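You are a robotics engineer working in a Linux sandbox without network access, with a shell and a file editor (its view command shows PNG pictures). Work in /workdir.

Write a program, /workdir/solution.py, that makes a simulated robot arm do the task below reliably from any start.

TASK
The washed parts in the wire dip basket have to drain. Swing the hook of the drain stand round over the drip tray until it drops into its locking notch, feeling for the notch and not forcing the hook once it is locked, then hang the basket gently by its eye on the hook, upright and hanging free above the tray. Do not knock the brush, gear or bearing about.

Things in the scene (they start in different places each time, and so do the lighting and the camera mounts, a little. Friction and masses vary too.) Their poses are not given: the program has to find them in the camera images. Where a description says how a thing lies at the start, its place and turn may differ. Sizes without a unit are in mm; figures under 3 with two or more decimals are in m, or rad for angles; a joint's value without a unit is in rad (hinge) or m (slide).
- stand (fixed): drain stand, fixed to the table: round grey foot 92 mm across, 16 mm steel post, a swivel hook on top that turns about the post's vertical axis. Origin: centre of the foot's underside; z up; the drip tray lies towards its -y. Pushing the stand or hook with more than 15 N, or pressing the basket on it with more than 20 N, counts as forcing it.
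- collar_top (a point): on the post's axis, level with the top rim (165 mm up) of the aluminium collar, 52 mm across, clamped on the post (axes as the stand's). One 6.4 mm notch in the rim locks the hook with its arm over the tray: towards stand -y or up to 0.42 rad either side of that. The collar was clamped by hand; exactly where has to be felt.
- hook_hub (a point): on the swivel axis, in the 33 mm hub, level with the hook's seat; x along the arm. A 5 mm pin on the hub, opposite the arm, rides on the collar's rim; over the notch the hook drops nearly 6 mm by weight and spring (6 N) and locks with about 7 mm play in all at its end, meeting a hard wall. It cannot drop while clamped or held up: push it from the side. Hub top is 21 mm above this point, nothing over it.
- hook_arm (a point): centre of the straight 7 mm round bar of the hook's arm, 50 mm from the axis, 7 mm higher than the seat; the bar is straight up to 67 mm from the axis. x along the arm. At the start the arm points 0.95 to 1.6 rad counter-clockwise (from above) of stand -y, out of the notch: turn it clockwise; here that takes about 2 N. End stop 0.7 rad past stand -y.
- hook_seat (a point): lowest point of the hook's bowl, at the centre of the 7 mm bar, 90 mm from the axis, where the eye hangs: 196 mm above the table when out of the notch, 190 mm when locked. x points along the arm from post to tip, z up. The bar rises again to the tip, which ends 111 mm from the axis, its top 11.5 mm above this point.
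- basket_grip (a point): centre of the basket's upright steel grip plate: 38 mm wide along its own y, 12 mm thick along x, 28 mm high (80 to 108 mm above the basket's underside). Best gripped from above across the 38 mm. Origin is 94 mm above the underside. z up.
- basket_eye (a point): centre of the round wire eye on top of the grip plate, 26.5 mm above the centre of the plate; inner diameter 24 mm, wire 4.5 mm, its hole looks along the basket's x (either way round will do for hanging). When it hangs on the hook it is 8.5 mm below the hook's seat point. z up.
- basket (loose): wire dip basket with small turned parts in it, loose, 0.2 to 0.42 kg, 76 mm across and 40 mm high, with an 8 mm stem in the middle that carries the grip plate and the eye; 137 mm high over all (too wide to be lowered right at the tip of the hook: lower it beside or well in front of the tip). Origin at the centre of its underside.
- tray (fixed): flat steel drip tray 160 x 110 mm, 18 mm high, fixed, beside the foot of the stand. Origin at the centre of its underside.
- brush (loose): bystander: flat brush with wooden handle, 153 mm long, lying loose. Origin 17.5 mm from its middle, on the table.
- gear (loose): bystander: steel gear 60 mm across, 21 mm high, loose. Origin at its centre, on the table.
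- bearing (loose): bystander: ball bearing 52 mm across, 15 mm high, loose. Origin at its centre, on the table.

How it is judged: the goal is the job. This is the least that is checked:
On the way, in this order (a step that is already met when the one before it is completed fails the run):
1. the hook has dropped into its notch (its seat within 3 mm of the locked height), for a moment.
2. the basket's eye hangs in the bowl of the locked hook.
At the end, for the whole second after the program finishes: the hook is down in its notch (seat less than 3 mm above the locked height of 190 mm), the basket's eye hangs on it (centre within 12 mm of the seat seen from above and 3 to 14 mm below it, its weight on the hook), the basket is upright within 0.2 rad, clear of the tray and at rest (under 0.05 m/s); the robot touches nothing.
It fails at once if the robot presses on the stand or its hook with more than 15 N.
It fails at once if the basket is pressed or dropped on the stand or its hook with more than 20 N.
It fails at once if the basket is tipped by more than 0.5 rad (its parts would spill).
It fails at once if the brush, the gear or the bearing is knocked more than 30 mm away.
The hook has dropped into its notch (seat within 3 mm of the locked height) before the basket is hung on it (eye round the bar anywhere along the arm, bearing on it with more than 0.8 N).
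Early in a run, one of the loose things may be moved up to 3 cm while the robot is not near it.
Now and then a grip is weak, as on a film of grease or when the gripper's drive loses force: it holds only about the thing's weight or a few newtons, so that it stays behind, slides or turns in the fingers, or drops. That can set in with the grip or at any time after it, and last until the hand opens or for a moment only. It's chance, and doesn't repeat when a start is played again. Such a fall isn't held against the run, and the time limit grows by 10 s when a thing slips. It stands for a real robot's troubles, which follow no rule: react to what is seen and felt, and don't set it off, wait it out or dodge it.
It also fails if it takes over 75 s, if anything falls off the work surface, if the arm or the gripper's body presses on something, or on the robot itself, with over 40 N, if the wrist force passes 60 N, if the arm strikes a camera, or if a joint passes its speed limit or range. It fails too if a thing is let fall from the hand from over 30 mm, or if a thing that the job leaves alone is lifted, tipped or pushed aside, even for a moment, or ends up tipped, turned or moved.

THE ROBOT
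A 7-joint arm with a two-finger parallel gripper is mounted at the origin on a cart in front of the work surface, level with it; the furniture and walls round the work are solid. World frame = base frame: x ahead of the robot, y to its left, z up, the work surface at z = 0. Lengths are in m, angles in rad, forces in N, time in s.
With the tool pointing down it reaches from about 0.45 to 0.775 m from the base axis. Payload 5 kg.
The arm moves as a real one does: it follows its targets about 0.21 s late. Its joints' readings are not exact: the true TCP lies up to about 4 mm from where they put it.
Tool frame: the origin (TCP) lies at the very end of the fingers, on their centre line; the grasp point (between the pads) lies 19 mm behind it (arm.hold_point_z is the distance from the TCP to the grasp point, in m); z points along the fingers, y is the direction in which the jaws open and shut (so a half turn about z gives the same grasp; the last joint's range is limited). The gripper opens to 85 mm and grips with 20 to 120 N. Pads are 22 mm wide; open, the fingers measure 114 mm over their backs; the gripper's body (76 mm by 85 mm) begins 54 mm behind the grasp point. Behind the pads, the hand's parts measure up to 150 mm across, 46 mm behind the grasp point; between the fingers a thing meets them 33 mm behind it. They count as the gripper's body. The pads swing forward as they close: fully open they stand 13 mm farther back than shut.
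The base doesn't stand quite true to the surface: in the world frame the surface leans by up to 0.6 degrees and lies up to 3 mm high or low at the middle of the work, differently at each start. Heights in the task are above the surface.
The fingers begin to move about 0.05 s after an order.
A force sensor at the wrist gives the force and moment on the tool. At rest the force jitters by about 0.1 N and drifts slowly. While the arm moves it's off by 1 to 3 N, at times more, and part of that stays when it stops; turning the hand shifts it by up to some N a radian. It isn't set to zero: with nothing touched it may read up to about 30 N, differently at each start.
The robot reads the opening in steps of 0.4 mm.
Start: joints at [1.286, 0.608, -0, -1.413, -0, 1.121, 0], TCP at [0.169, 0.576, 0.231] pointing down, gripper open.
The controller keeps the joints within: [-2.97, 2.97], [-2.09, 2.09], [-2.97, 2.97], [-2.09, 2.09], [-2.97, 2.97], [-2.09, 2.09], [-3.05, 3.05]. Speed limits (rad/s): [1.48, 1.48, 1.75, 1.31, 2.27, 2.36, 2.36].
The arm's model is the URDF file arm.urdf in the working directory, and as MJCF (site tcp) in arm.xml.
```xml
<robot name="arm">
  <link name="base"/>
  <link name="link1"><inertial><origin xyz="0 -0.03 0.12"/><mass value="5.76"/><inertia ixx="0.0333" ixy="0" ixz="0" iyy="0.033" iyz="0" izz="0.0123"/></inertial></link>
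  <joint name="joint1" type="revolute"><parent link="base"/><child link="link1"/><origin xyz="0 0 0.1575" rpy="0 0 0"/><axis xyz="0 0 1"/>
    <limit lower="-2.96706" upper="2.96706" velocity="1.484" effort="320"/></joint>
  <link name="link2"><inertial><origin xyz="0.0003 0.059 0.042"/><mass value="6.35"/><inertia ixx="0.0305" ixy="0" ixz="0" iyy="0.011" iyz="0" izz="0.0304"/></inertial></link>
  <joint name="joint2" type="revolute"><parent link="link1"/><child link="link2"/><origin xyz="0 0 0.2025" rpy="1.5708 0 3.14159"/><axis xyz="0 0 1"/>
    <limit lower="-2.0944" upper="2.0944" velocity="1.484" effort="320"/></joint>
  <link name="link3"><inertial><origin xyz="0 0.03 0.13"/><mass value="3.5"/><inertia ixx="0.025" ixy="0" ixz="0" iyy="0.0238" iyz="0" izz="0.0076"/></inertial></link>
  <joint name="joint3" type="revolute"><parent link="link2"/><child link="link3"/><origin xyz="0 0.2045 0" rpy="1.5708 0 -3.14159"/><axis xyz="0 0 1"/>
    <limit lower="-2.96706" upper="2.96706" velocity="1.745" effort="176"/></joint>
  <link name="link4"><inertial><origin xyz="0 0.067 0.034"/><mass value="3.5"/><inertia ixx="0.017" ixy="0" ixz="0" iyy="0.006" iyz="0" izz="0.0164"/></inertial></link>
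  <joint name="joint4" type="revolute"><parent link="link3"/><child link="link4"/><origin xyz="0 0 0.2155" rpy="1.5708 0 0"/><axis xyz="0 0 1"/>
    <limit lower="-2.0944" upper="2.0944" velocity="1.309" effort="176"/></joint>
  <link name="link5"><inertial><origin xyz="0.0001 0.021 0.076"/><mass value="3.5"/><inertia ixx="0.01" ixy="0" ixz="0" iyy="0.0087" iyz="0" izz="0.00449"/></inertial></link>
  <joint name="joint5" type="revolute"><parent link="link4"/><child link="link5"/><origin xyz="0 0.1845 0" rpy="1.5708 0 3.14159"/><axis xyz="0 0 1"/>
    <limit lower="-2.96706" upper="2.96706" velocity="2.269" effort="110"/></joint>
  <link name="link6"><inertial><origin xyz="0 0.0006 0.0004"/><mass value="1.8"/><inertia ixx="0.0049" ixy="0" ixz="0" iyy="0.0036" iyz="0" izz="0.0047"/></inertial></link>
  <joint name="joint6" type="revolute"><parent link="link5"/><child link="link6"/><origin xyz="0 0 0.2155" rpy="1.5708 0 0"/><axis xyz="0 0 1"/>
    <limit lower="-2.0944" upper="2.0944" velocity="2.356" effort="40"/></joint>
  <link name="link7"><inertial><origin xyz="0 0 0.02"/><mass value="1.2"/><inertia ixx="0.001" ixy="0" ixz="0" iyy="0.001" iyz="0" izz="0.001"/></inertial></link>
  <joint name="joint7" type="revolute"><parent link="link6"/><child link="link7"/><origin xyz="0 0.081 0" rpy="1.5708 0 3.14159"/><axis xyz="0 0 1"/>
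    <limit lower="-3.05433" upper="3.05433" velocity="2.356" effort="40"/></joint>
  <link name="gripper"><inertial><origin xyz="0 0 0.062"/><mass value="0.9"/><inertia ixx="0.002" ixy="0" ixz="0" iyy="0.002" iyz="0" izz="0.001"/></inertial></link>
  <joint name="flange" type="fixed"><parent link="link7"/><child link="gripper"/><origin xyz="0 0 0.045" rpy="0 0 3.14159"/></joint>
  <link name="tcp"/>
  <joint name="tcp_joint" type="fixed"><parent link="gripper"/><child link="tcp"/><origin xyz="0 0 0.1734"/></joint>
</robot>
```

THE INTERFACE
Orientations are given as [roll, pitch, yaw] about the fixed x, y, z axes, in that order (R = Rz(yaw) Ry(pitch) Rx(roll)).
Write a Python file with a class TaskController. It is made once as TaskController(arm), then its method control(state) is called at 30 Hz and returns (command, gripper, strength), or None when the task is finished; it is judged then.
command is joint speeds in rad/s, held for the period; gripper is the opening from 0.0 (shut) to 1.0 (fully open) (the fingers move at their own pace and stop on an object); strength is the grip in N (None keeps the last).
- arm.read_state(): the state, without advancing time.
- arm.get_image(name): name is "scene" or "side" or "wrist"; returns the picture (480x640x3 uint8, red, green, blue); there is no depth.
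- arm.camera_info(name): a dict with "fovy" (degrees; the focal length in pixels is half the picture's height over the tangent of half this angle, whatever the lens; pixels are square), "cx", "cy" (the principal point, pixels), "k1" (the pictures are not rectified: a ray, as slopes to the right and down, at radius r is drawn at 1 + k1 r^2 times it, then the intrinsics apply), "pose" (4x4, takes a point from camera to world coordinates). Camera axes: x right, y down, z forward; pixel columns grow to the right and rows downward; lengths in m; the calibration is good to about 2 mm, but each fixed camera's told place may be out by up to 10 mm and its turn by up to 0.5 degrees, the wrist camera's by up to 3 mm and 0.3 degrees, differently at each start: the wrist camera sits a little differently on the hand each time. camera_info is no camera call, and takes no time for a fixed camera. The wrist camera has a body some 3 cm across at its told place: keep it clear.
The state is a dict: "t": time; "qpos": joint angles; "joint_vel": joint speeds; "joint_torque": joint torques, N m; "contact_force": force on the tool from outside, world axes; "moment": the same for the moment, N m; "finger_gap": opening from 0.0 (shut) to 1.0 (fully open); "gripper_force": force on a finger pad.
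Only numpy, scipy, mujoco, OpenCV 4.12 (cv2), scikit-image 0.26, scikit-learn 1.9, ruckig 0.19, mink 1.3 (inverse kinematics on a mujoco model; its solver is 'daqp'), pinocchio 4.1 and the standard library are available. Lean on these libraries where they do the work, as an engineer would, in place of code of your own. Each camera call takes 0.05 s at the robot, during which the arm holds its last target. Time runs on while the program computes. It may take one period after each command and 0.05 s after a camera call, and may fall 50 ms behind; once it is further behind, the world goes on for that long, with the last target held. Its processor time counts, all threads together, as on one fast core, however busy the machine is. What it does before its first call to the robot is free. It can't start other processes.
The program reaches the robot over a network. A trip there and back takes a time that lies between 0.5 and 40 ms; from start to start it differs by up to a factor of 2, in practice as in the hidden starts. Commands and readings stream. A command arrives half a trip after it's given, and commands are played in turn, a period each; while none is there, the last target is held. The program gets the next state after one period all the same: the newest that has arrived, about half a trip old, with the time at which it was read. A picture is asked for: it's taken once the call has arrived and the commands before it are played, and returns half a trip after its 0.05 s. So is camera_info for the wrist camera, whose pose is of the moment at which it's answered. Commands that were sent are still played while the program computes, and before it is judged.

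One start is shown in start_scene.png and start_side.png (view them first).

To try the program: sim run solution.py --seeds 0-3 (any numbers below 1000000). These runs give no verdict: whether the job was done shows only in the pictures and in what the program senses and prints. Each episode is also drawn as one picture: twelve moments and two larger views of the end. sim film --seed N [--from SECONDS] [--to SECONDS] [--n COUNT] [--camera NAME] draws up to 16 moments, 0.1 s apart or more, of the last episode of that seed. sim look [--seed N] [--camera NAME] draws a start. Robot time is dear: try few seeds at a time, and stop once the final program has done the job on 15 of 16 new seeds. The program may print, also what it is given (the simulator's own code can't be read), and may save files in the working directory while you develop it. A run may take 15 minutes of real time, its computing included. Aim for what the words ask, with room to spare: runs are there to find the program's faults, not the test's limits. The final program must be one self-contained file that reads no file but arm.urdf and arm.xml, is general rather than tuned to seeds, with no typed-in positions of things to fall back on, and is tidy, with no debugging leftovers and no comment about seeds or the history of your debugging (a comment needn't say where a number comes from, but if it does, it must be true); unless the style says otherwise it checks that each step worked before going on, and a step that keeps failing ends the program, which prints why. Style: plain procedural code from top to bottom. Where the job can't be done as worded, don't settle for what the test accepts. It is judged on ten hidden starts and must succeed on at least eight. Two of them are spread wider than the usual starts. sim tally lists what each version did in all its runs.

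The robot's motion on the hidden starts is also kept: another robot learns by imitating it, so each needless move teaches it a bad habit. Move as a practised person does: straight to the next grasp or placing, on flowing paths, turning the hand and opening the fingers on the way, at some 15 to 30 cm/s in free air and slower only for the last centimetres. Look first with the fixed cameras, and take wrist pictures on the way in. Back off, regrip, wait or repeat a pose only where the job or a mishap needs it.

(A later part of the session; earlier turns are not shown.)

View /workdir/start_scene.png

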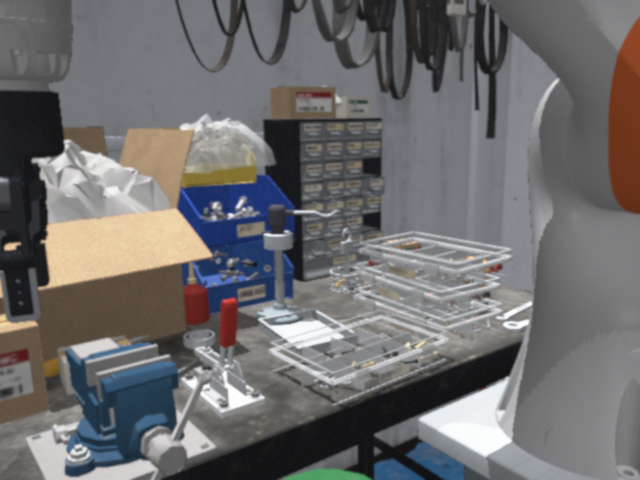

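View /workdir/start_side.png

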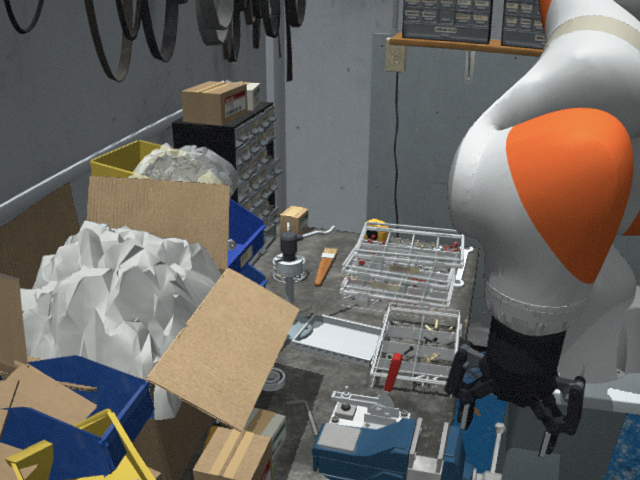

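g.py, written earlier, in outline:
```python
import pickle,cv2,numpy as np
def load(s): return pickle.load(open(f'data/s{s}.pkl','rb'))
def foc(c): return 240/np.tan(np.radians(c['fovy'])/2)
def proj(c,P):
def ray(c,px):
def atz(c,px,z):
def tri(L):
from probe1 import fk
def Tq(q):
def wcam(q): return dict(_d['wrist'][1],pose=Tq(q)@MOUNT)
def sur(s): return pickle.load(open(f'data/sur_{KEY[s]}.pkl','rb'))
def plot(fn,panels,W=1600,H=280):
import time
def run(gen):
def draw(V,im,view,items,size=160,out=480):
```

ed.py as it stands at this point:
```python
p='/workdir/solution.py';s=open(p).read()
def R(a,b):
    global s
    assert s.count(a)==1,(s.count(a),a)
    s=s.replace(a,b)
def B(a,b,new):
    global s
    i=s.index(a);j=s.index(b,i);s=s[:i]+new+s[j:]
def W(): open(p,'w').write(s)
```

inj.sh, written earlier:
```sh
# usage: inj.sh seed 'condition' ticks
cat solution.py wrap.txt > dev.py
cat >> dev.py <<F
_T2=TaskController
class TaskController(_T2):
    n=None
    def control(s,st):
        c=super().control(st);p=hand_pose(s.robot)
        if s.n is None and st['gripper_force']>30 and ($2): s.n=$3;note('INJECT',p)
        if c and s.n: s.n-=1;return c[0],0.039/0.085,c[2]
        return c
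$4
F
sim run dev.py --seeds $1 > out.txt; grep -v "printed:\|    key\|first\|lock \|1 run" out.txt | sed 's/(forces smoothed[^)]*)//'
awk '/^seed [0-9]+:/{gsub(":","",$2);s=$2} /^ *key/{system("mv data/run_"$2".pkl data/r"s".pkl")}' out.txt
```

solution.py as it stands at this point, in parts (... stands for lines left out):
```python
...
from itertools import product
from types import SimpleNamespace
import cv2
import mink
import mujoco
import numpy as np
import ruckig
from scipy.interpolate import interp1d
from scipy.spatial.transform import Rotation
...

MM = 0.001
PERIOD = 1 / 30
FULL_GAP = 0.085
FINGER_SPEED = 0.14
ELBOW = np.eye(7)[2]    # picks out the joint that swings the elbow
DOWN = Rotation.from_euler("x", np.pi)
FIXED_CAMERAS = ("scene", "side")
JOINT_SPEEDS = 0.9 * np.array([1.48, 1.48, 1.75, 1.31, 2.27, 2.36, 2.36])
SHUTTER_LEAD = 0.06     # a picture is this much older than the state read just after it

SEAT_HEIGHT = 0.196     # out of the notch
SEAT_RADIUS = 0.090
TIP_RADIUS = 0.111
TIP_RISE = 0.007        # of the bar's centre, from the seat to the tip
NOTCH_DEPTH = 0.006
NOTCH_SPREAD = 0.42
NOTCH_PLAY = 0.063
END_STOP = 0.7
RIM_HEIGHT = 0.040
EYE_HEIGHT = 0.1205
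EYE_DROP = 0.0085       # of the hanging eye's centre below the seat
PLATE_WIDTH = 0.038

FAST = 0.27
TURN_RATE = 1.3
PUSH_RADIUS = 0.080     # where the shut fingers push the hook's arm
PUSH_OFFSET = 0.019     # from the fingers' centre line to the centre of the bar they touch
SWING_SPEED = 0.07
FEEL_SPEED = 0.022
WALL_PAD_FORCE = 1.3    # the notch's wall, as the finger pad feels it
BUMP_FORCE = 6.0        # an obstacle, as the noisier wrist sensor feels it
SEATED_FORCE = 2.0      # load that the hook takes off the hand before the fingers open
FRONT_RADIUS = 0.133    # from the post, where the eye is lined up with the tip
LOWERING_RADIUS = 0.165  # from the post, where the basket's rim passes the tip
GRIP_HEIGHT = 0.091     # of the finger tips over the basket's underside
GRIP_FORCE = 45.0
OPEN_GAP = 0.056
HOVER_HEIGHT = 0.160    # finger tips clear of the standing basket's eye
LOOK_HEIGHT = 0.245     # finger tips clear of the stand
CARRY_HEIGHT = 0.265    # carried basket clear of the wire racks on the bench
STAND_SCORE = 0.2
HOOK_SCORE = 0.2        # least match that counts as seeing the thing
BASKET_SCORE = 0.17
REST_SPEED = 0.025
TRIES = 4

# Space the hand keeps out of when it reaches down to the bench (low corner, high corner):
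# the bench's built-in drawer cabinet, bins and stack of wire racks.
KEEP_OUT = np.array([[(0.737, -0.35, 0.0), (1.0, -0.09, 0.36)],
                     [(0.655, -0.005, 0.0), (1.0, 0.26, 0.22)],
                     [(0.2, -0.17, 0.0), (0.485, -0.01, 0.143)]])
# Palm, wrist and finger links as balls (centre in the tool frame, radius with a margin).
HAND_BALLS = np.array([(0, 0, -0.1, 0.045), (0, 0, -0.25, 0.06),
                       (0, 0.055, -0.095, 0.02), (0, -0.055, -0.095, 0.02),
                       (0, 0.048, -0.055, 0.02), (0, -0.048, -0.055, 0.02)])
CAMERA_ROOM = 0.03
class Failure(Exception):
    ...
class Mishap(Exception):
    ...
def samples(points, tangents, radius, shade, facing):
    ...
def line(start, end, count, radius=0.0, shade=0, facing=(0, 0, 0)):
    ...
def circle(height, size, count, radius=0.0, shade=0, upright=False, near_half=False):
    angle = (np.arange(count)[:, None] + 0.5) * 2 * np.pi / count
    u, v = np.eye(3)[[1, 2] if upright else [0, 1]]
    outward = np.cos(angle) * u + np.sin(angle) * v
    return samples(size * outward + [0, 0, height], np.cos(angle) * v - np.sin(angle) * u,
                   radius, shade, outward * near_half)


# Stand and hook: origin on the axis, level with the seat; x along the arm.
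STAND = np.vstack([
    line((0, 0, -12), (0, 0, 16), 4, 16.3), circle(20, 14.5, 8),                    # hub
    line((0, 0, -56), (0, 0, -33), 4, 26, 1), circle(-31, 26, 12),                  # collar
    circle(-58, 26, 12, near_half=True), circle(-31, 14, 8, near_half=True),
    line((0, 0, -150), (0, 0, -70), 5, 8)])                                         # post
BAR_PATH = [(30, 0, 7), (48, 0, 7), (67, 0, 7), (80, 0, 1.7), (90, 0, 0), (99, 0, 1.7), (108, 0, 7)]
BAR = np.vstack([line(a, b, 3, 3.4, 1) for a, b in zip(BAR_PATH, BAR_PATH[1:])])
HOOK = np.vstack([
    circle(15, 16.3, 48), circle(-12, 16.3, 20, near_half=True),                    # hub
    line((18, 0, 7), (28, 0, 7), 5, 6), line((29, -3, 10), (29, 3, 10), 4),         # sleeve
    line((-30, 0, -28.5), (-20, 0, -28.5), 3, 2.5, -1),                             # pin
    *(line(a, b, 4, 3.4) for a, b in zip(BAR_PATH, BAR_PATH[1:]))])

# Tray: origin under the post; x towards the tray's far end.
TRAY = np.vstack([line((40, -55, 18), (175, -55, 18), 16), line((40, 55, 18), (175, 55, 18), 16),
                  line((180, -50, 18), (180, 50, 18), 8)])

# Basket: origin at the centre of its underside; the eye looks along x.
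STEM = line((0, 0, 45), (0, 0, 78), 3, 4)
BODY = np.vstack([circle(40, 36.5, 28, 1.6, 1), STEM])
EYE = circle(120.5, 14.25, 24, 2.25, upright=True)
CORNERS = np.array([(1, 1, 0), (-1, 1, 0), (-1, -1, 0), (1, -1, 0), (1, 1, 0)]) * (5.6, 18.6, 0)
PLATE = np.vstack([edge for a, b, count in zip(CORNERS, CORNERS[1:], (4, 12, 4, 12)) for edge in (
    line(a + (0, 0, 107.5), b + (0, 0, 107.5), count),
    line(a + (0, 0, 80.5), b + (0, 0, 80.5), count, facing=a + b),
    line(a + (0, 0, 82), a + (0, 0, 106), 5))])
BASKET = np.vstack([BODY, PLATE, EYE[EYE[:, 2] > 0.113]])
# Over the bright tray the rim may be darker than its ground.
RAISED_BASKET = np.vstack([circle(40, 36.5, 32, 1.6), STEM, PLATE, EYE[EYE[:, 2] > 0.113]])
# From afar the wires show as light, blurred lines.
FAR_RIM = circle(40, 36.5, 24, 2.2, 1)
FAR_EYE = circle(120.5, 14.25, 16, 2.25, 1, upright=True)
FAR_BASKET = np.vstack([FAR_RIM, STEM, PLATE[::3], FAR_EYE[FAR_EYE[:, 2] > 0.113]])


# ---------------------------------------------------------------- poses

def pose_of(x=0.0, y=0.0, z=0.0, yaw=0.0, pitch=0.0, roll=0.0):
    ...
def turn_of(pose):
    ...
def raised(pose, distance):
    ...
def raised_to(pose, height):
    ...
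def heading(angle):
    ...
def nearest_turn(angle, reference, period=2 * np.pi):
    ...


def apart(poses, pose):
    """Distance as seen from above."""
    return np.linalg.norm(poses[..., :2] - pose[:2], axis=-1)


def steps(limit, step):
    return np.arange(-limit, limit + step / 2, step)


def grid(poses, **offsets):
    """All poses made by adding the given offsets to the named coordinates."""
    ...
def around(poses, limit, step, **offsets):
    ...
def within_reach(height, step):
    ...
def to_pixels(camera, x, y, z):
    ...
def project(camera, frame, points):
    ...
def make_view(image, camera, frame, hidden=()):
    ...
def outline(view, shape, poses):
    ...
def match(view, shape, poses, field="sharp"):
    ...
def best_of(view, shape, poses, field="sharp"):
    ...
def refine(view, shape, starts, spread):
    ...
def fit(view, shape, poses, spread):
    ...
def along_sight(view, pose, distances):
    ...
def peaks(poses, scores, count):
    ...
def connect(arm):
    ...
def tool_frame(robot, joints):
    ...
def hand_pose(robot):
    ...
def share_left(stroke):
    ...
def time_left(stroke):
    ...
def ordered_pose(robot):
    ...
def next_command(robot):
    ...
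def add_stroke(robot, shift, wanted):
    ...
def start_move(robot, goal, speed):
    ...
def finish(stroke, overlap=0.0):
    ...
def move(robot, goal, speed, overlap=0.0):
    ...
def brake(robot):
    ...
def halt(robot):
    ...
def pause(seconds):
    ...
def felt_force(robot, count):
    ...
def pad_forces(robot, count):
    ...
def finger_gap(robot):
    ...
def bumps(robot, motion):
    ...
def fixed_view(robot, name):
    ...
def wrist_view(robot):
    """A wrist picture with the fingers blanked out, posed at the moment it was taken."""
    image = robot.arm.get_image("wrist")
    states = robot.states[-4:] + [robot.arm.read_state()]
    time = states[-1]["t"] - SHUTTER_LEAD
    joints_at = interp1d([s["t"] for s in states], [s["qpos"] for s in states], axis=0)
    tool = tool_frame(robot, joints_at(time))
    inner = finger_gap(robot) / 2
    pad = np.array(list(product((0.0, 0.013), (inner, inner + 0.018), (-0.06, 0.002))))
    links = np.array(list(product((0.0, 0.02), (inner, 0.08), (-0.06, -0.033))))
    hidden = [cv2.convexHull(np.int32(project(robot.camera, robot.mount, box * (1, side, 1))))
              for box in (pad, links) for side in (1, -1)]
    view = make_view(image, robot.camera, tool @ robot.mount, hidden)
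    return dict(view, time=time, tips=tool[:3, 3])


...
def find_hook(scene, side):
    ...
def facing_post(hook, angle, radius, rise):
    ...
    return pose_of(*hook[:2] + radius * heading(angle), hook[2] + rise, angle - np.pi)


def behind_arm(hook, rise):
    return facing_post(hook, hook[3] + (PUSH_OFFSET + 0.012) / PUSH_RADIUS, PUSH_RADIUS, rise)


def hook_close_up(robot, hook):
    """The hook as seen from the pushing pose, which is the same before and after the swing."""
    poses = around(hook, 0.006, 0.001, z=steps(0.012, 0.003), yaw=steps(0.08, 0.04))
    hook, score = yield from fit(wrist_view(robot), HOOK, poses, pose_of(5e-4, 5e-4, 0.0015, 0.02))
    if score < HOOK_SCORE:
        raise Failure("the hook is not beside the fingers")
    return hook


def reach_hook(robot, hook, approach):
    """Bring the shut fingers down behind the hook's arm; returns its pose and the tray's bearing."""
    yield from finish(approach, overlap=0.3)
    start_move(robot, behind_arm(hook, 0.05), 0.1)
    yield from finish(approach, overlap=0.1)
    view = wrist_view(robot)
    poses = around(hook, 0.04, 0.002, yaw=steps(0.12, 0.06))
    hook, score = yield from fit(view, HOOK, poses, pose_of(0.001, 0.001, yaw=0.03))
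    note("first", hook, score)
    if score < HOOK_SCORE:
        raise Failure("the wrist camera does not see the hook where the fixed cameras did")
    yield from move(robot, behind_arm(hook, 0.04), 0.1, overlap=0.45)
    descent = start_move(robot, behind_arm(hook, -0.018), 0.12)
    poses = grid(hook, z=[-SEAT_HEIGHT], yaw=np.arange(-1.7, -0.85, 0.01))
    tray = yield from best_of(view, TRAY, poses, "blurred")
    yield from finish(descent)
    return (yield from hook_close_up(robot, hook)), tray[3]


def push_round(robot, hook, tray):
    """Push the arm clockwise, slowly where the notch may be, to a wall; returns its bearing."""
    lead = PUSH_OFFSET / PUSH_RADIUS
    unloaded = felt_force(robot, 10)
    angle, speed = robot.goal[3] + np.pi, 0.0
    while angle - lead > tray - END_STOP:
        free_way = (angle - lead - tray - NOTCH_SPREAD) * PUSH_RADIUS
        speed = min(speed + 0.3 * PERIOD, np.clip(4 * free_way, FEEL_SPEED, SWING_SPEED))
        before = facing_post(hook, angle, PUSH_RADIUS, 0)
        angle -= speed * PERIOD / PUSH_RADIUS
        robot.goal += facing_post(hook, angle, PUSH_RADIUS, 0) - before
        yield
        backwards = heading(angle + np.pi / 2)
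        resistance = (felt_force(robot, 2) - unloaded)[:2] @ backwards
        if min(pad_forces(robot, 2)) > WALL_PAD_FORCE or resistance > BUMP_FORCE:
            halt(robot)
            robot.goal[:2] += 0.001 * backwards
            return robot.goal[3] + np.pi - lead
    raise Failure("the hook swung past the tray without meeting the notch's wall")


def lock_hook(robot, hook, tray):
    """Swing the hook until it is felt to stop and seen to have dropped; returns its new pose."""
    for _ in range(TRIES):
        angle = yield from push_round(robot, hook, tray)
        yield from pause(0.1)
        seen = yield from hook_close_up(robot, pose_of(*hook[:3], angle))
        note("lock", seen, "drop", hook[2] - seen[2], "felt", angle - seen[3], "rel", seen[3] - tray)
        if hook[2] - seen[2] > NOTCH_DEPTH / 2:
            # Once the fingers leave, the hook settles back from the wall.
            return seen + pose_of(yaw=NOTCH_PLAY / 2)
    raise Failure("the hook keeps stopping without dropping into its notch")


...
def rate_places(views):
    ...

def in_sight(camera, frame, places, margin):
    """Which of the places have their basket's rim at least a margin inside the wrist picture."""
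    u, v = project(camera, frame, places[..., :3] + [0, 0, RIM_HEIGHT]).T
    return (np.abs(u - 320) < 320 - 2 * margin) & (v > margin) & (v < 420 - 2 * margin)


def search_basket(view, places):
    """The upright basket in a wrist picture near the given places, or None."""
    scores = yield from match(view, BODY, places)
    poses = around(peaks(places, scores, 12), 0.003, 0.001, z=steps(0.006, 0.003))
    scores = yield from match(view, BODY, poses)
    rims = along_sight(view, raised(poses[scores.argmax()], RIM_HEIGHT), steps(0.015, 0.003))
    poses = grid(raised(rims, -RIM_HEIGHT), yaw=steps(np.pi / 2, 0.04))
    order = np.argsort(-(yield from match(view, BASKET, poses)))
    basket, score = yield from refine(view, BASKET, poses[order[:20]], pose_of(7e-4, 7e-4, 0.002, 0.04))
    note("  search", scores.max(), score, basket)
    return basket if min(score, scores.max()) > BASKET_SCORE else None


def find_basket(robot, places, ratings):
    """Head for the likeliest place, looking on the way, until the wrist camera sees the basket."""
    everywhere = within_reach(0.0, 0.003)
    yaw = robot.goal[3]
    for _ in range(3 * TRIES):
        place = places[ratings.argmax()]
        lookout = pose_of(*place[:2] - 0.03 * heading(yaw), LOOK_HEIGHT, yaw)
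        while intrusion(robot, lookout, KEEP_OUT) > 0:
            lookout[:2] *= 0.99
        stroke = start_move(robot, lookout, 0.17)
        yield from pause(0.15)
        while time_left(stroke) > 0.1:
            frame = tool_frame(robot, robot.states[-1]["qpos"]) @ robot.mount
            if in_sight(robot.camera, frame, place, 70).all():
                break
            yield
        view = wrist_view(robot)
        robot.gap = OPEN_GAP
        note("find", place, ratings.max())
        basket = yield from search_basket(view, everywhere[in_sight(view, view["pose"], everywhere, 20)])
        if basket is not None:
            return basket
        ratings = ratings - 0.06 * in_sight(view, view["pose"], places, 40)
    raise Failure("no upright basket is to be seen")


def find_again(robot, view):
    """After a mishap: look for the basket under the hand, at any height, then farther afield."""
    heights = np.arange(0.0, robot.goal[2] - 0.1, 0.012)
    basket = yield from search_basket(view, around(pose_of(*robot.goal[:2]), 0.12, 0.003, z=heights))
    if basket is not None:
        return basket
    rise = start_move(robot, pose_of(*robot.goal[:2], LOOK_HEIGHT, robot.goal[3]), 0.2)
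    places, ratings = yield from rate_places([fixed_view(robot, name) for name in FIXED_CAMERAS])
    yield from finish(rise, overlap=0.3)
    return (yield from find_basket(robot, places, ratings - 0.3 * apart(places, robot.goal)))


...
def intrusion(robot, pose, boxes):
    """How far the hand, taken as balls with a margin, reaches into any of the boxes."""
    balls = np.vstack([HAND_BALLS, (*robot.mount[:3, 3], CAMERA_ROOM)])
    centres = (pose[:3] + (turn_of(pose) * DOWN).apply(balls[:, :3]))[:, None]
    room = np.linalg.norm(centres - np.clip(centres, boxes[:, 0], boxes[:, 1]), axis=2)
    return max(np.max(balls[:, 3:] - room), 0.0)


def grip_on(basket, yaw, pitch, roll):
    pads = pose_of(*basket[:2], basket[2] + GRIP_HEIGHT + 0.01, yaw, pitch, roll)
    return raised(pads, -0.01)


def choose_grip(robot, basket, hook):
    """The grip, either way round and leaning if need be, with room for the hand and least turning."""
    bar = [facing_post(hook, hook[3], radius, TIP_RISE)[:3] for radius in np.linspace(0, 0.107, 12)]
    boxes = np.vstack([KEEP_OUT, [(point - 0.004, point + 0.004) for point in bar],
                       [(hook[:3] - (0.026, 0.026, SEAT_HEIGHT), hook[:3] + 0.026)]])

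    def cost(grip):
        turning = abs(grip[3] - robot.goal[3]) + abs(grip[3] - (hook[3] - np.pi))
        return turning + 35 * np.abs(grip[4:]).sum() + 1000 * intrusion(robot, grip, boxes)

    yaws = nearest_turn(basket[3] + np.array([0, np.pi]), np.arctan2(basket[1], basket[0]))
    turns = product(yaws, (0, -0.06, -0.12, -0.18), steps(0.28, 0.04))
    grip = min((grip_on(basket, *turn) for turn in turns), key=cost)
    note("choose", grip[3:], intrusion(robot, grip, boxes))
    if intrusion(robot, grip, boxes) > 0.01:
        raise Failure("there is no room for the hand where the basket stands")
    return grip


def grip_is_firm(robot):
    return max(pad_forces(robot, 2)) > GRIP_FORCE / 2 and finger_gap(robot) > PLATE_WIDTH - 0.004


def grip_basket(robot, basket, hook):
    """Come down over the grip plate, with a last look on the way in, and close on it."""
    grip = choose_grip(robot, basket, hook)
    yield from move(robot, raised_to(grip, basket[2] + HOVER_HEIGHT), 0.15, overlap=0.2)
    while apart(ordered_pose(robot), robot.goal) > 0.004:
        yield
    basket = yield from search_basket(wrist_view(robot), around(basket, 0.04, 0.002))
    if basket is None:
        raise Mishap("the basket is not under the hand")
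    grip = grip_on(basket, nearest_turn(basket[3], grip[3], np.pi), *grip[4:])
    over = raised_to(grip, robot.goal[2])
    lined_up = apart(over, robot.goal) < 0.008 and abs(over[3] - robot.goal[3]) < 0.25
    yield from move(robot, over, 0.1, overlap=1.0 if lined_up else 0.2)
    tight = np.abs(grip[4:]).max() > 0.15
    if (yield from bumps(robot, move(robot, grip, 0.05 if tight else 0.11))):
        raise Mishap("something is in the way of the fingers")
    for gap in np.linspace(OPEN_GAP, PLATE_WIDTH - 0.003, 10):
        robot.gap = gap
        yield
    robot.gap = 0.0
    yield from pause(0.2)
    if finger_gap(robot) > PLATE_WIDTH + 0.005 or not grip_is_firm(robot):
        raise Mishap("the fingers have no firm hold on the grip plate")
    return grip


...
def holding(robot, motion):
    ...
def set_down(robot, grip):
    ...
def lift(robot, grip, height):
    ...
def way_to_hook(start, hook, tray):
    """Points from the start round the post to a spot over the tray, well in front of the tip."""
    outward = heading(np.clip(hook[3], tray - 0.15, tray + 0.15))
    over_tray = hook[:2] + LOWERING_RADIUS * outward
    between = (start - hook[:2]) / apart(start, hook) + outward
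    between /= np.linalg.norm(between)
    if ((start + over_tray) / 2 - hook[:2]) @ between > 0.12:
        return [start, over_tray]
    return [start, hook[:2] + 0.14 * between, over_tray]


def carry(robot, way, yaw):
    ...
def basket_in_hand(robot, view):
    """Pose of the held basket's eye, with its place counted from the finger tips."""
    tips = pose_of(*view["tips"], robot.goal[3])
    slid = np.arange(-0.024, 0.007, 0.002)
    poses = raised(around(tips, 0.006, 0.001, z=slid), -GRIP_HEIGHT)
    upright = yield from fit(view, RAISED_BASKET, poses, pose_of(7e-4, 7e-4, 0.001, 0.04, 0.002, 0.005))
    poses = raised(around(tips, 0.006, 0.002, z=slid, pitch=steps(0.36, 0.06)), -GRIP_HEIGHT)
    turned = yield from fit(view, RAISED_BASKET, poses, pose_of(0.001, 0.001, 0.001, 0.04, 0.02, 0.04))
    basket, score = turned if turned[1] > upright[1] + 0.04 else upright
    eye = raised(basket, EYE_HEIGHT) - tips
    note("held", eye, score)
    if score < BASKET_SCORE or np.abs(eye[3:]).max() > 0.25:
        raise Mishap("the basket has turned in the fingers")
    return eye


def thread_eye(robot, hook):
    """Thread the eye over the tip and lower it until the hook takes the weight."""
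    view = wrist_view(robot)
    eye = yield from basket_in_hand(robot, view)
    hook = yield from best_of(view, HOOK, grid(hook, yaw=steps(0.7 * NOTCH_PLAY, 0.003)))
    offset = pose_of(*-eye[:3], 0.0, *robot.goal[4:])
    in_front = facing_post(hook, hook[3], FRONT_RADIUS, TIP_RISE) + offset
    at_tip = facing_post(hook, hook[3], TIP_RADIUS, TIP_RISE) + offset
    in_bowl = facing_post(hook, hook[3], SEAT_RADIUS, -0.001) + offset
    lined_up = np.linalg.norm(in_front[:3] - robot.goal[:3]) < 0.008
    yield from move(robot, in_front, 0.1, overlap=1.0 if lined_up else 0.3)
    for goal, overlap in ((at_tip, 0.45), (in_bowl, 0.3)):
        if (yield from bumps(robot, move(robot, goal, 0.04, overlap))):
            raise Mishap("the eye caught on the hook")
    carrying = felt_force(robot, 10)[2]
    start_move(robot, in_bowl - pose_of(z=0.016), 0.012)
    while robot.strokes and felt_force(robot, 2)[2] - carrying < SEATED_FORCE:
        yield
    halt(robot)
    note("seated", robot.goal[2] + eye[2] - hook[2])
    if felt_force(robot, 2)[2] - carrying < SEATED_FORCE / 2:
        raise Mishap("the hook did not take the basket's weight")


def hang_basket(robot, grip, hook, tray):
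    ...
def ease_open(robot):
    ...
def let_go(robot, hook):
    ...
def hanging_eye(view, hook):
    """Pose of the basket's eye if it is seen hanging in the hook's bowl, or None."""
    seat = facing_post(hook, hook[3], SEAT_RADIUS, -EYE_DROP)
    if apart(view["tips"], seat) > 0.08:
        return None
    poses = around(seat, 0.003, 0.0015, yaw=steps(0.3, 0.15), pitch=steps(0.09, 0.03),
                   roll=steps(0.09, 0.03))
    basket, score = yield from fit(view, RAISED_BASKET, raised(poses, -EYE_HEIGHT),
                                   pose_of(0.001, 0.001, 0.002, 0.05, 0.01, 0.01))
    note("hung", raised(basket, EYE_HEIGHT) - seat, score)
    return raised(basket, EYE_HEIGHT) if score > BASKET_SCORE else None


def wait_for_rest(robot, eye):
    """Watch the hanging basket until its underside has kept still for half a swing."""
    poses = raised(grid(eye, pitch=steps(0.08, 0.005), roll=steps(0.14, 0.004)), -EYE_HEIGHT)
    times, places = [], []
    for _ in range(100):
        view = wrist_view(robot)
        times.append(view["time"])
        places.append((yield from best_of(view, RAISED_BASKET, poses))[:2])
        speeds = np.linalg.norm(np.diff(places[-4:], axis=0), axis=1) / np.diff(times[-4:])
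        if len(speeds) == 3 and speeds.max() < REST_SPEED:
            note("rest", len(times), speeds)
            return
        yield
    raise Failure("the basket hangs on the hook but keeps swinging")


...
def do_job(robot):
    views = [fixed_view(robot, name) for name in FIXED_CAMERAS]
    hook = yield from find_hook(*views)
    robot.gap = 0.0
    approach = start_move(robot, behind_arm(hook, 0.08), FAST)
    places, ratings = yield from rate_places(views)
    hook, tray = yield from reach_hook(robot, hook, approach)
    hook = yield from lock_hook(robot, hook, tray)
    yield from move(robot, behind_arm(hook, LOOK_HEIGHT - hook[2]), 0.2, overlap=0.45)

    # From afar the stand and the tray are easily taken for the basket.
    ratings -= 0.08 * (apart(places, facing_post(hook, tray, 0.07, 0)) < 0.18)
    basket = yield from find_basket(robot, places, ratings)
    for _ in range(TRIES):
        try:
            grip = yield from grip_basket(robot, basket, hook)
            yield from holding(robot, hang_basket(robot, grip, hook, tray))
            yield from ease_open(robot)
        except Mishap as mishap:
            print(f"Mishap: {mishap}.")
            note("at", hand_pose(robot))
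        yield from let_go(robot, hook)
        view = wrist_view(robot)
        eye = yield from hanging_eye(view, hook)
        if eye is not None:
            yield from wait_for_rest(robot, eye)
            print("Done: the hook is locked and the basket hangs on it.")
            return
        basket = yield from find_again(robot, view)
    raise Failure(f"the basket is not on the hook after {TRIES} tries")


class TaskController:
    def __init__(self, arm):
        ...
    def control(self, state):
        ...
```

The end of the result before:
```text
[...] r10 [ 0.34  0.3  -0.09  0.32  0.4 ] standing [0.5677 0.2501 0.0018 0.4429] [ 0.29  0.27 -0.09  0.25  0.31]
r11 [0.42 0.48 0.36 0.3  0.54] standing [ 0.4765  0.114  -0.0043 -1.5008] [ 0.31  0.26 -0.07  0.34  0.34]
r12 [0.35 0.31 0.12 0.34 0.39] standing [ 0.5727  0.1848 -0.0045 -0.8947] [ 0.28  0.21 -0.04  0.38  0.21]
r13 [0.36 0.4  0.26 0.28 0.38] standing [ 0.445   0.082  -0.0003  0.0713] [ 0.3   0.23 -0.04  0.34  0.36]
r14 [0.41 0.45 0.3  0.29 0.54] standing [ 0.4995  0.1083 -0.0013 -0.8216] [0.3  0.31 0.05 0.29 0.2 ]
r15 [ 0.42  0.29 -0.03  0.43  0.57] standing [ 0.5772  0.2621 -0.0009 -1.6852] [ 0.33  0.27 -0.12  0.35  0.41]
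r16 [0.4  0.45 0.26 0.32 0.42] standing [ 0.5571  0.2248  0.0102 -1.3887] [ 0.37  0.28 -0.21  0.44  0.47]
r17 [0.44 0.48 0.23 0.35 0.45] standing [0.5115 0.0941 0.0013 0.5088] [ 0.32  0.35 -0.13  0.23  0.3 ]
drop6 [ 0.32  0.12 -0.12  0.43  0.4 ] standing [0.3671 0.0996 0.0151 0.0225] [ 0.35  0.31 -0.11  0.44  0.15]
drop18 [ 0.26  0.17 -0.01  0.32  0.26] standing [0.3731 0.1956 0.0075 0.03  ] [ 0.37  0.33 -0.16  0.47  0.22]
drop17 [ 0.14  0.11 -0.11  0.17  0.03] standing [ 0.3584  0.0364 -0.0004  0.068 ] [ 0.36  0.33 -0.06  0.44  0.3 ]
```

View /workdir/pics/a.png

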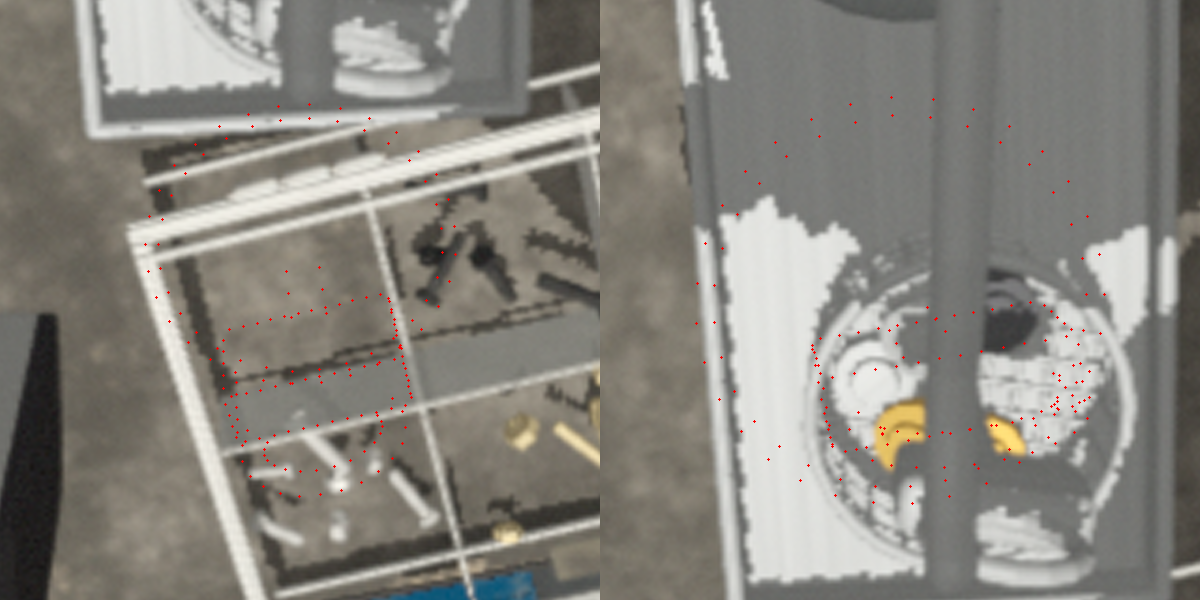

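```bash
cd /workdir; python3 - <<'E'
from g import *
L=pickle.load(open('data/r14.pkl','rb'));T=[]
for z in (.17,.18,.19,.20):
    x,y=np.meshgrid(np.arange(.62,.72,.00025),np.arange(.2,-.02,-.0005));row=[]
    for i in (2,3,5):
        p=L['pics'][i];I=cv2.remap(p[0][...,::-1].copy(),proj(dict(p[1],pose=p[2]),np.stack([x,y,x*0+z],-1)).astype('f4'),None,1);I[::5,::40]=(0,255,255);row.append(I)
    T.append(np.vstack(row))
cv2.imwrite('pics/a.png',np.hstack(T));print([L['pics'][i][2][:3,3] for i in(2,3,5)])
E
```

View /workdir/pics/a.png

```text
[array([0.5769, 0.1458, 0.4169]), array([0.5826, 0.1241, 0.3249]), array([0.6484, 0.0715, 0.3876])]
```

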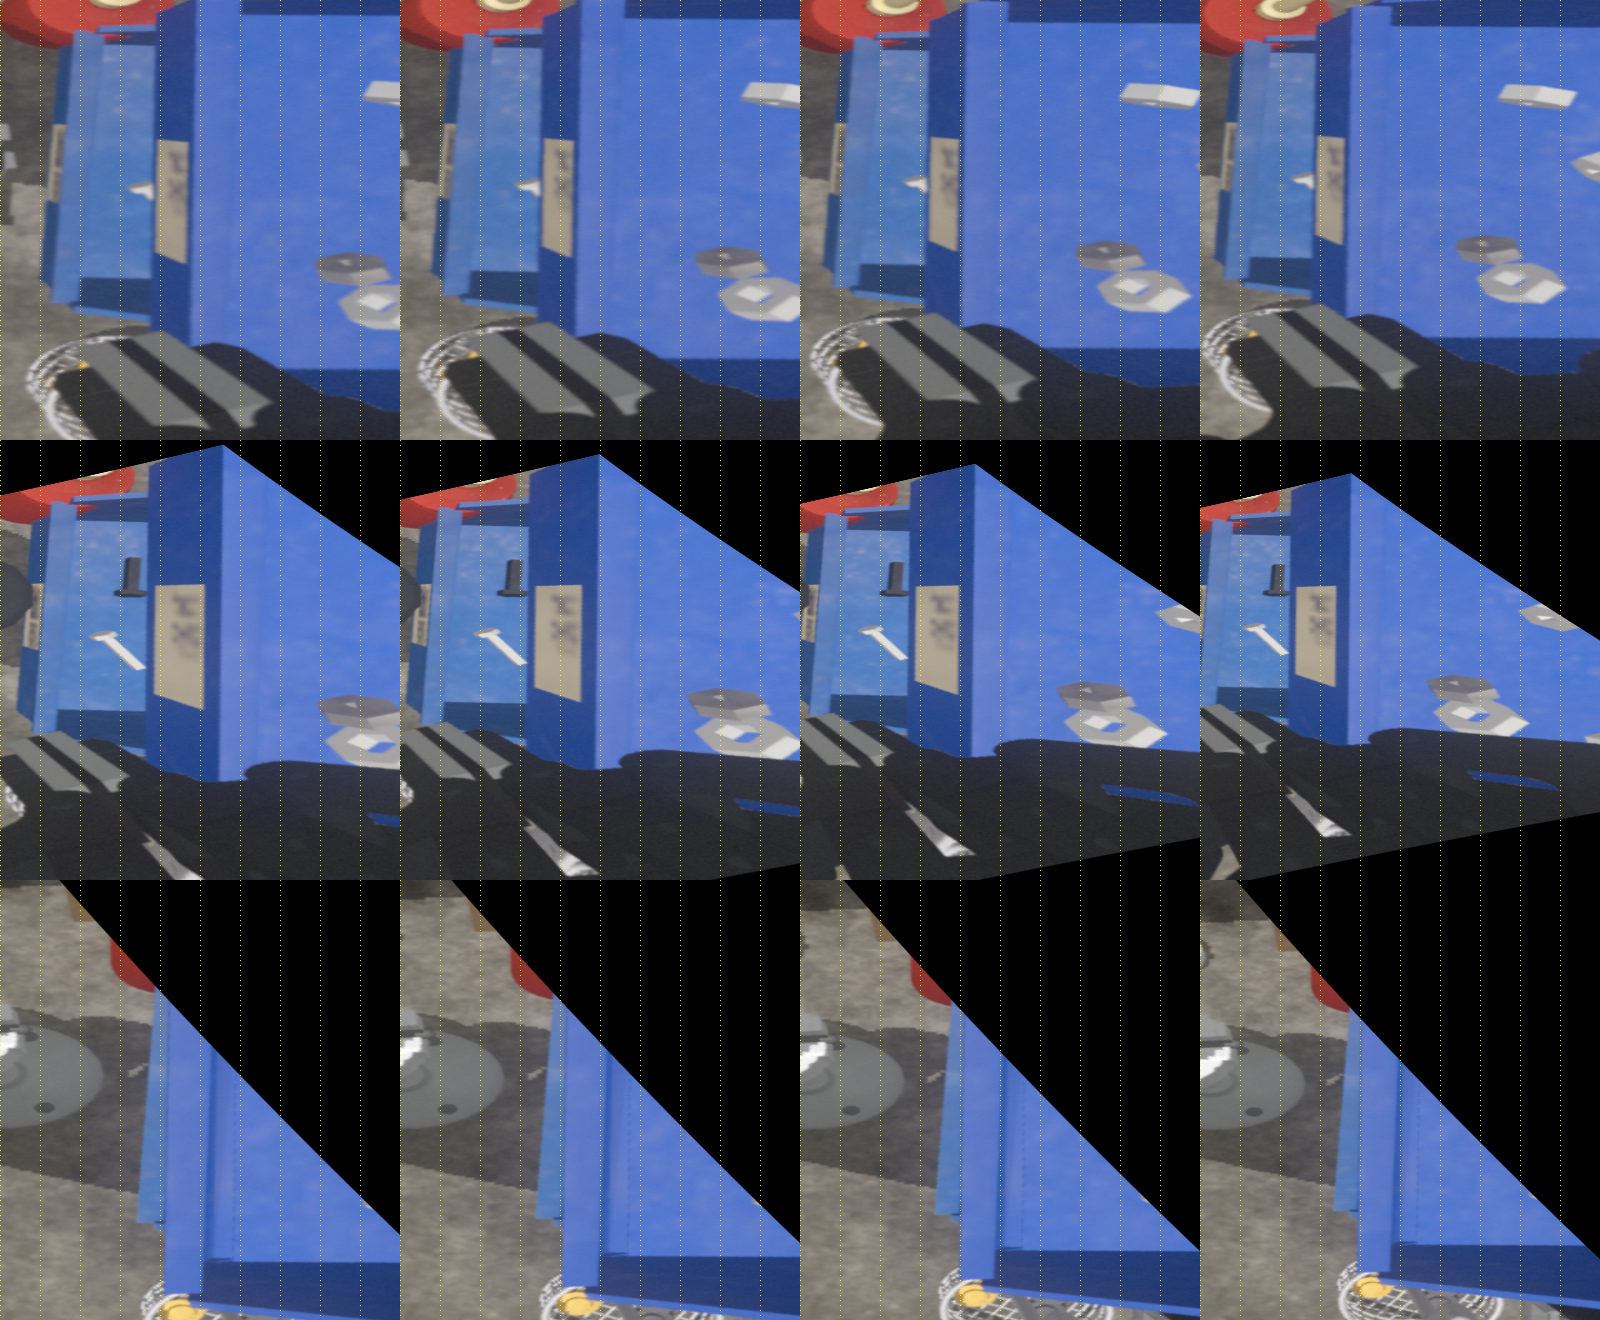

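```bash
cd /workdir; python3 - <<'E'
from ed import *
R("(0.655, -0.005, 0.0)","(0.658, -0.005, 0.0)")
R("SWING_SPEED = 0.07","PUSH_RISE = -0.018      # of the pushing finger tips over the seat\nSWING_SPEED = 0.06")
R("BASKET_SCORE = 0.17","BASKET_SCORE = 0.2")
R("HOOK_SCORE = 0.2  ","HOOK_SCORE = 0.25 ")
B("BODY = np.vstack","EYE = circle","RIM = circle(40, 36.5, 32, 1.6, 1)\n")
B("BASKET = np.vstack([BODY","# From afar",'''HANDLE = np.vstack([STEM, PLATE, EYE[EYE[:, 2] > 0.113]])
# Over the bright tray the rim may be darker than its ground.
RIM_OVER_TRAY = circle(40, 36.5, 40, 1.6)
BASKET_OVER_TRAY = np.vstack([RIM_OVER_TRAY, HANDLE])
''')
import ed;ed.s=ed.s.replace("RAISED_BASKET","BASKET_OVER_TRAY")
R('''HOOK = np.vstack([
    circle(15, 16.3, 48), circle(-12, 16.3, 20, near_half=True),                    # hub
    line((18, 0, 7), (28, 0, 7), 5, 6), line((29, -3, 10), (29, 3, 10), 4),         # sleeve''','''HUB = np.vstack([circle(15, 16.3, 48), circle(-12, 16.3, 20, near_half=True)])
HOOK = np.vstack([
    HUB, line((18, 0, 7), (28, 0, 7), 5, 6), line((29, -3, 10), (29, 3, 10), 4),    # sleeve''')
R('''    return dict(view, time=time, tips=tool[:3, 3])''','''    brass = cv2.inRange(cv2.cvtColor(image, cv2.COLOR_RGB2HSV), (15, 110, 40), (30, 255, 255))
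    return dict(view, time=time, tips=tool[:3, 3], brass=brass)''')
R('''    if score < HOOK_SCORE:
        raise Failure("the wrist camera does not''','''    if score < 1.4 * HOOK_SCORE:
        poses = around(hook, 0.15, 0.002)
        hubs = poses[np.argsort(-(yield from match(view, HUB, poses, "blurred")))[:200]]
        hook, score = yield from fit(view, HOOK, grid(hubs, yaw=steps(0.8, 0.04)), spread)
    if score < HOOK_SCORE:
        raise Failure("the wrist camera does not''')
R('''    hook, score = yield from fit(view, HOOK, poses, pose_of(0.001, 0.001, yaw=0.03))''','''    spread = pose_of(0.001, 0.001, yaw=0.03)
    hook, score = yield from fit(view, HOOK, poses, spread)''')
R("behind_arm(hook, -0.018), 0.12)","over_furniture(behind_arm(hook, PUSH_RISE)), 0.12)")
R('''def hook_close_up''','''def over_furniture(pose):
    """A pushing pose; beside the bins, raised so that the tips clear them and just catch the bar."""
    return raised(pose, 0.021) if room_to(pose[None, :3], KEEP_OUT).min() < 0.02 else pose


def hook_close_up''')
R('''    """The hook as seen from the pushing pose, which is the same before and after the swing."""''','''    """The hook as seen from the pushing pose, near enough for its drop to show."""''')
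R('''def steps(''','''def room_to(points, boxes):
    """Distance from each point to each box."""
    points = points[:, None]
    return np.linalg.norm(points - np.clip(points, boxes[:, 0], boxes[:, 1]), axis=2)


def steps(''')
B("    centres = (pose[:3] + (turn_of","\n\ndef grip_on",'''    centres = pose[:3] + (turn_of(pose) * DOWN).apply(balls[:, :3])
    return max(np.max(balls[:, 3:] - room_to(centres, boxes)), 0.0)
''')
R('''        robot.goal += facing_post(hook, angle, PUSH_RADIUS, 0) - before
''','''        robot.goal += facing_post(hook, angle, PUSH_RADIUS, 0) - before
        height = over_furniture(pose_of(*robot.goal[:2], hook[2] + PUSH_RISE))[2]
        robot.goal[2] += np.clip(height - robot.goal[2], -0.001, 0.001)
''')
B("def search_basket","def find_basket",'''def shows_brass(view, places):
    """At which of the places a basket's floor would hold some of the picture's brass parts."""
    counts = cv2.boxFilter(view["brass"] // 255, cv2.CV_32F, (71, 71), normalize=False)
    u, v = np.int32(np.clip(project(view, view["pose"], places[:, :3]), 0, (639, 479))).T
    return counts[v, u] > 30


def search_basket(view, places, rim):
    """The upright basket in a wrist picture near the given places, or None."""
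    if len(places) == 0:
        return None
    scores = yield from match(view, rim, places)
    poses = around(peaks(places, scores, 12), 0.003, 0.001, z=steps(0.006, 0.003))
    scores = yield from match(view, rim, poses)
    note("  rim", scores.max())
    if scores.max() < BASKET_SCORE:
        return None
    rims = along_sight(view, raised(poses[scores.argmax()], RIM_HEIGHT), steps(0.015, 0.003))
    poses = grid(raised(rims, -RIM_HEIGHT), yaw=steps(np.pi / 2, 0.04))
    shape = np.vstack([rim, HANDLE])
    starts = poses[np.argsort(-(yield from match(view, shape, poses)))[:20]]
    basket, score = yield from refine(view, shape, starts, pose_of(7e-4, 7e-4, 0.002, 0.04))
    note("  search", score, basket)
    return basket if score > BASKET_SCORE else None


def basket_among(view, places, tray):
    """The upright basket on the tray or, failing that, at any other of the places, or None."""
    local = turn_of(tray).inv().apply(places[:, :3] - tray[:3])
    on_tray = places[np.all(np.abs(local - (0.1, 0, 0)) < (0.045, 0.02, 0.012), axis=1)]
    basket = yield from search_basket(view, on_tray[shows_brass(view, on_tray)], RIM_OVER_TRAY)
    if basket is None:
        basket = yield from search_basket(view, places, RIM)
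    return basket


''')
R("def find_basket(robot, places, ratings):","def find_basket(robot, places, ratings, tray):")
R('''        basket = yield from search_basket(view, everywhere[in_sight(view, view["pose"], everywhere, 20)])''','''        seen = everywhere[in_sight(view, view["pose"], everywhere, 20)]
        basket = yield from basket_among(view, seen, tray)''')
R("def find_again(robot, view):","def find_again(robot, view, tray):")
R('''    basket = yield from search_basket(view, around(pose_of(*robot.goal[:2]), 0.12, 0.003, z=heights))''','''    places = around(pose_of(*robot.goal[:2]), 0.15, 0.003, z=heights)
    basket = yield from basket_among(view, places[shows_brass(view, places)], tray)''')
R("apart(places, robot.goal)))","apart(places, robot.goal), tray))")
R("def grip_basket(robot, basket, hook):","def grip_basket(robot, basket, hook, tray):")
R("search_basket(wrist_view(robot), around(basket, 0.04, 0.002))","basket_among(wrist_view(robot), around(basket, 0.04, 0.002), tray)")
# tray as a pose
R("returns its pose and the tray's bearing","returns its pose and the tray's")
R("hook)), tray[3]","hook)), tray")
R("> tray - END_STOP","> tray[3] - END_STOP");R("lead - tray - NOTCH","lead - tray[3] - NOTCH");R("seen[3] - tray)","seen[3] - tray[3])")
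R("tray - 0.15, tray + 0.15","tray[3] - 0.15, tray[3] + 0.15")
R("facing_post(hook, tray, 0.07, 0)","facing_post(hook, tray[3], 0.07, 0)")
R("find_basket(robot, places, ratings)\n","find_basket(robot, places, ratings, tray)\n")
R("grip_basket(robot, basket, hook)\n","grip_basket(robot, basket, hook, tray)\n")
R("find_again(robot, view)\n","find_again(robot, view, tray)\n")
B("    turns = product(yaws","    note(\"choose",'''    grips = [grip_on(basket, *turn) for turn in product(yaws, -0.06 * np.arange(6), steps(0.28, 0.04))]
    grip = min((grip for grip in grips
                if np.linalg.norm(raised(grip, HAND_LENGTH)[:3] - SHOULDER) > LEAST_REACH),
               key=cost, default=None)
''')
R("    if intrusion(robot, grip, boxes) > 0.01:","    if grip is None or intrusion(robot, grip, boxes) > 0.008:")
R("FIXED_CAMERAS =","SHOULDER = (0.0, 0.0, 0.36)\nHAND_LENGTH = 0.3       # from the wrist's centre to the finger tips\nLEAST_REACH = 0.42      # from the shoulder to the wrist's centre\nFIXED_CAMERAS =")
R("move(robot, goal, 0.04, overlap)","move(robot, goal, 0.035, overlap)")
R("    if felt_force(robot, 2)[2] - carrying < SEATED_FORCE / 2:","    if grip_is_firm(robot) and felt_force(robot, 2)[2] - carrying < SEATED_FORCE / 2:")
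R('''    if apart(view["tips"], seat) > 0.08:
        return None
''','')
B('    note("hung"',"\n\ndef wait_for_rest",'''    rim_score, = yield from match(view, RIM_OVER_TRAY, basket[None])
    eye = raised(basket, EYE_HEIGHT)
    note("hung", eye - seat, score, rim_score)
    return eye if min(score, rim_score) > BASKET_SCORE and apart(eye, seat) < 0.01 else None
''')
B("        yield from let_go(robot, hook)\n","        if eye is not None",'''        eye_reached_hook = np.linalg.norm(robot.goal[:3] - under_seat[:3]) < 0.035
        yield from let_go(robot, hook)
        view = wrist_view(robot)
        eye = (yield from hanging_eye(view, hook)) if eye_reached_hook else None
''')
R("    for _ in range(TRIES):\n        try:","    under_seat = facing_post(hook, hook[3], SEAT_RADIUS, GRIP_HEIGHT - EYE_HEIGHT)\n    for _ in range(TRIES):\n        try:")
W()
E
bash inj.sh 6 'p[2]>.25 and p[1]>-.1' 10; bash inj.sh 18 'p[1]>0.05 and p[2]<.175 and len(s.robot.strokes)==0' 10; bash inj.sh 1 'p[1]>0.05 and p[2]<.172 and apart(p,np.array([.593,.172]))<.102' 10 'KEEP_OUT[1,0,0]=.64'
```

```text
seed 6: ran (34.7 s)
  peaks : {'wrist_N': 9.92, 'joint_speed': 0.57}
    9.65 find [0.576, -0.231, 0.0, 0.3, 0.0, 0.0] 0.3229
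    9.79   rim 0.6254
    9.86   search 0.5138 [0.6033, -0.2414, 0.0051, -0.3067, 0.0, 0.0]
    9.86 choose [-0.3067, -0.0, 0.0] 0.0
    10.79   rim 0.5759
    10.94   search 0.4894 [0.6039, -0.2419, 0.0059, -0.2955, 0.0, 0.0]
    14.34 INJECT [0.5317, -0.0954, 0.2651, 0.0474, 0.0003, 0.0001]
    Mishap: the basket slipped out of the fingers.
    14.91 at [0.4633, 0.0414, 0.2652, 0.0516, -0.0, 0.0]
    16.57 find [0.438, 0.063, 0.0, 0.0, 0.0, 0.0] 0.1532
    16.68   rim 0.0915
    16.82 find [0.438, 0.063, 0.0, 0.0, 0.0, 0.0] 0.0932
    16.93   rim 0.0868
    17.47 find [0.477, -0.087, 0.0, 1.2, 0.0, 0.0] 0.0863
    17.58   rim 0.1496
    18.35 find [0.561, 0.09, 0.0, 0.6, 0.0, 0.0] 0.0824
    18.49   rim 0.1393
    19.32 find [0.684, 0.141, 0.0, 2.7, 0.0, 0.0] 0.0704
    19.51   rim 0.1165
    20.57 find [0.672, -0.108, 0.0, 0.3, 0.0, 0.0] 0.034
    20.76   rim 0.1075
    23.52 find [0.417, 0.408, 0.0, 1.2, 0.0, 0.0] 0.0234
    23.67   rim 0.0798
    26.70 find [0.42, -0.174, 0.0, 1.5, 0.0, 0.0] 0.0224
    26.82   rim 0.1373
    28.02 find [0.447, -0.438, 0.0, 0.3, 0.0, 0.0] 0.01
    28.13   rim 0.0703
    29.53 find [0.597, -0.204, 0.0, 1.2, 0.0, 0.0] -0.0066
    29.68   rim 0.1128
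    30.27 find [0.672, -0.108, 0.0, 0.3, 0.0, 0.0] -0.026
    30.46   rim 0.0775
    33.23 find [0.417, 0.408, 0.0, 1.2, 0.0, 0.0] -0.0366
    33.38   rim 0.087
    Stopped: no upright basket is to be seen.
seed 6 drawn, picture: /workdir/pics/film_57_6.png
seed 18: ran (21.92 s)
  peaks : {'wrist_N': 14.29, 'joint_speed': 0.42}
    10.03 find [0.579, -0.081, 0.0, 3.0, 0.0, 0.0] 0.399
    10.17   rim 0.3456
    10.23   search 0.307 [0.5752, -0.0405, 0.0078, -0.2283, 0.0, 0.0]
    10.23 choose [-0.2283, -0.0, 0.0] 0.0
    11.17   rim 0.4364
    11.32   search 0.3884 [0.5767, -0.0433, 0.0091, -0.323, 0.0, 0.0]
    16.18 INJECT [0.4464, 0.1893, 0.1731, -0.2376, 0.0002, -0.0002]
    16.63 held [-0.0007, 0.0007, 0.0259, 0.0049, -0.0033, 0.0063] 0.288
    Mishap: the basket slipped out of the fingers.
    16.83 at [0.4524, 0.1878, 0.1728, -0.2373, 0.0, -0.0]
    18.17   rim 0.4091
    18.32   search 0.3823 [0.4582, 0.1684, 0.0022, -0.2896, 0.0, 0.0]
    18.32 choose [-0.2896, -0.3, 0.0] 0.003
    19.18   rim 0.1102
    Mishap: the basket is not under the hand.
    19.18 at [0.4476, 0.1755, 0.1878, -0.2731, -0.2079, -0.0062]
    20.43   rim 0.3708
    20.58   search 0.3407 [0.461, 0.1665, -0.0041, -0.4899, 0.0, 0.0]
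    20.58 choose [-0.4899, -0.0, 0.2] 0.0083
    Stopped: there is no room for the hand where the basket stands.
seed 18 drawn, picture: /workdir/pics/film_58_18.png
seed 1: stopped at 33.65 s: the program stopped with an error, or used up its computing time (33.65 s)
  peaks : {'wrist_N': 9.07, 'joint_speed': 0.5}
    Traceback (most recent call last):
      File "/workdir/dev.py", line 970, in control
        c=super().control(st);p=hand_pose(s.robot)
      File "/workdir/dev.py", line 964, in control
        _L['mount']=r.mount;_pk.dump(_L,open(f'data/run_{k}.pkl','wb'));print('key',k);return None
                            ~~~~~~~~^^^^^^^^^^^^^^^^^^^^^^^^^^^^^^^^^^^
    OSError: [Errno 27] File too large
    10.51 find [0.624, -0.072, 0.0, 0.3, 0.0, 0.0] 0.3383
    10.66   rim 0.6283
    10.72   search 0.5235 [0.6476, -0.0862, -0.0005, 0.1567, 0.0, 0.0]
    10.72 choose [0.1567, -0.0, 0.0] 0.0
    11.69   rim 0.5199
    11.84   search 0.4543 [0.649, -0.0856, 0.0041, 0.1444, 0.0, 0.0]
    17.23 held [-0.0, 0.0029, 0.0255, -0.0208, -0.0004, -0.0053] 0.3138
    18.59 INJECT [0.4938, 0.1494, 0.1683, 0.1865, 0.0002, -0.0]
    18.76 seated 0.0021
    21.00 hung [-0.0011, 0.0014, -0.0007, 0.0258, 0.0512, 0.0023] 0.3646 0.4028
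    33.63 rest 85 [0.0137, 0.004, 0.0103]
    Done: the hook is locked and the basket hangs on it.
seed 1 drawn, picture: /workdir/pics/film_59_1.png
```

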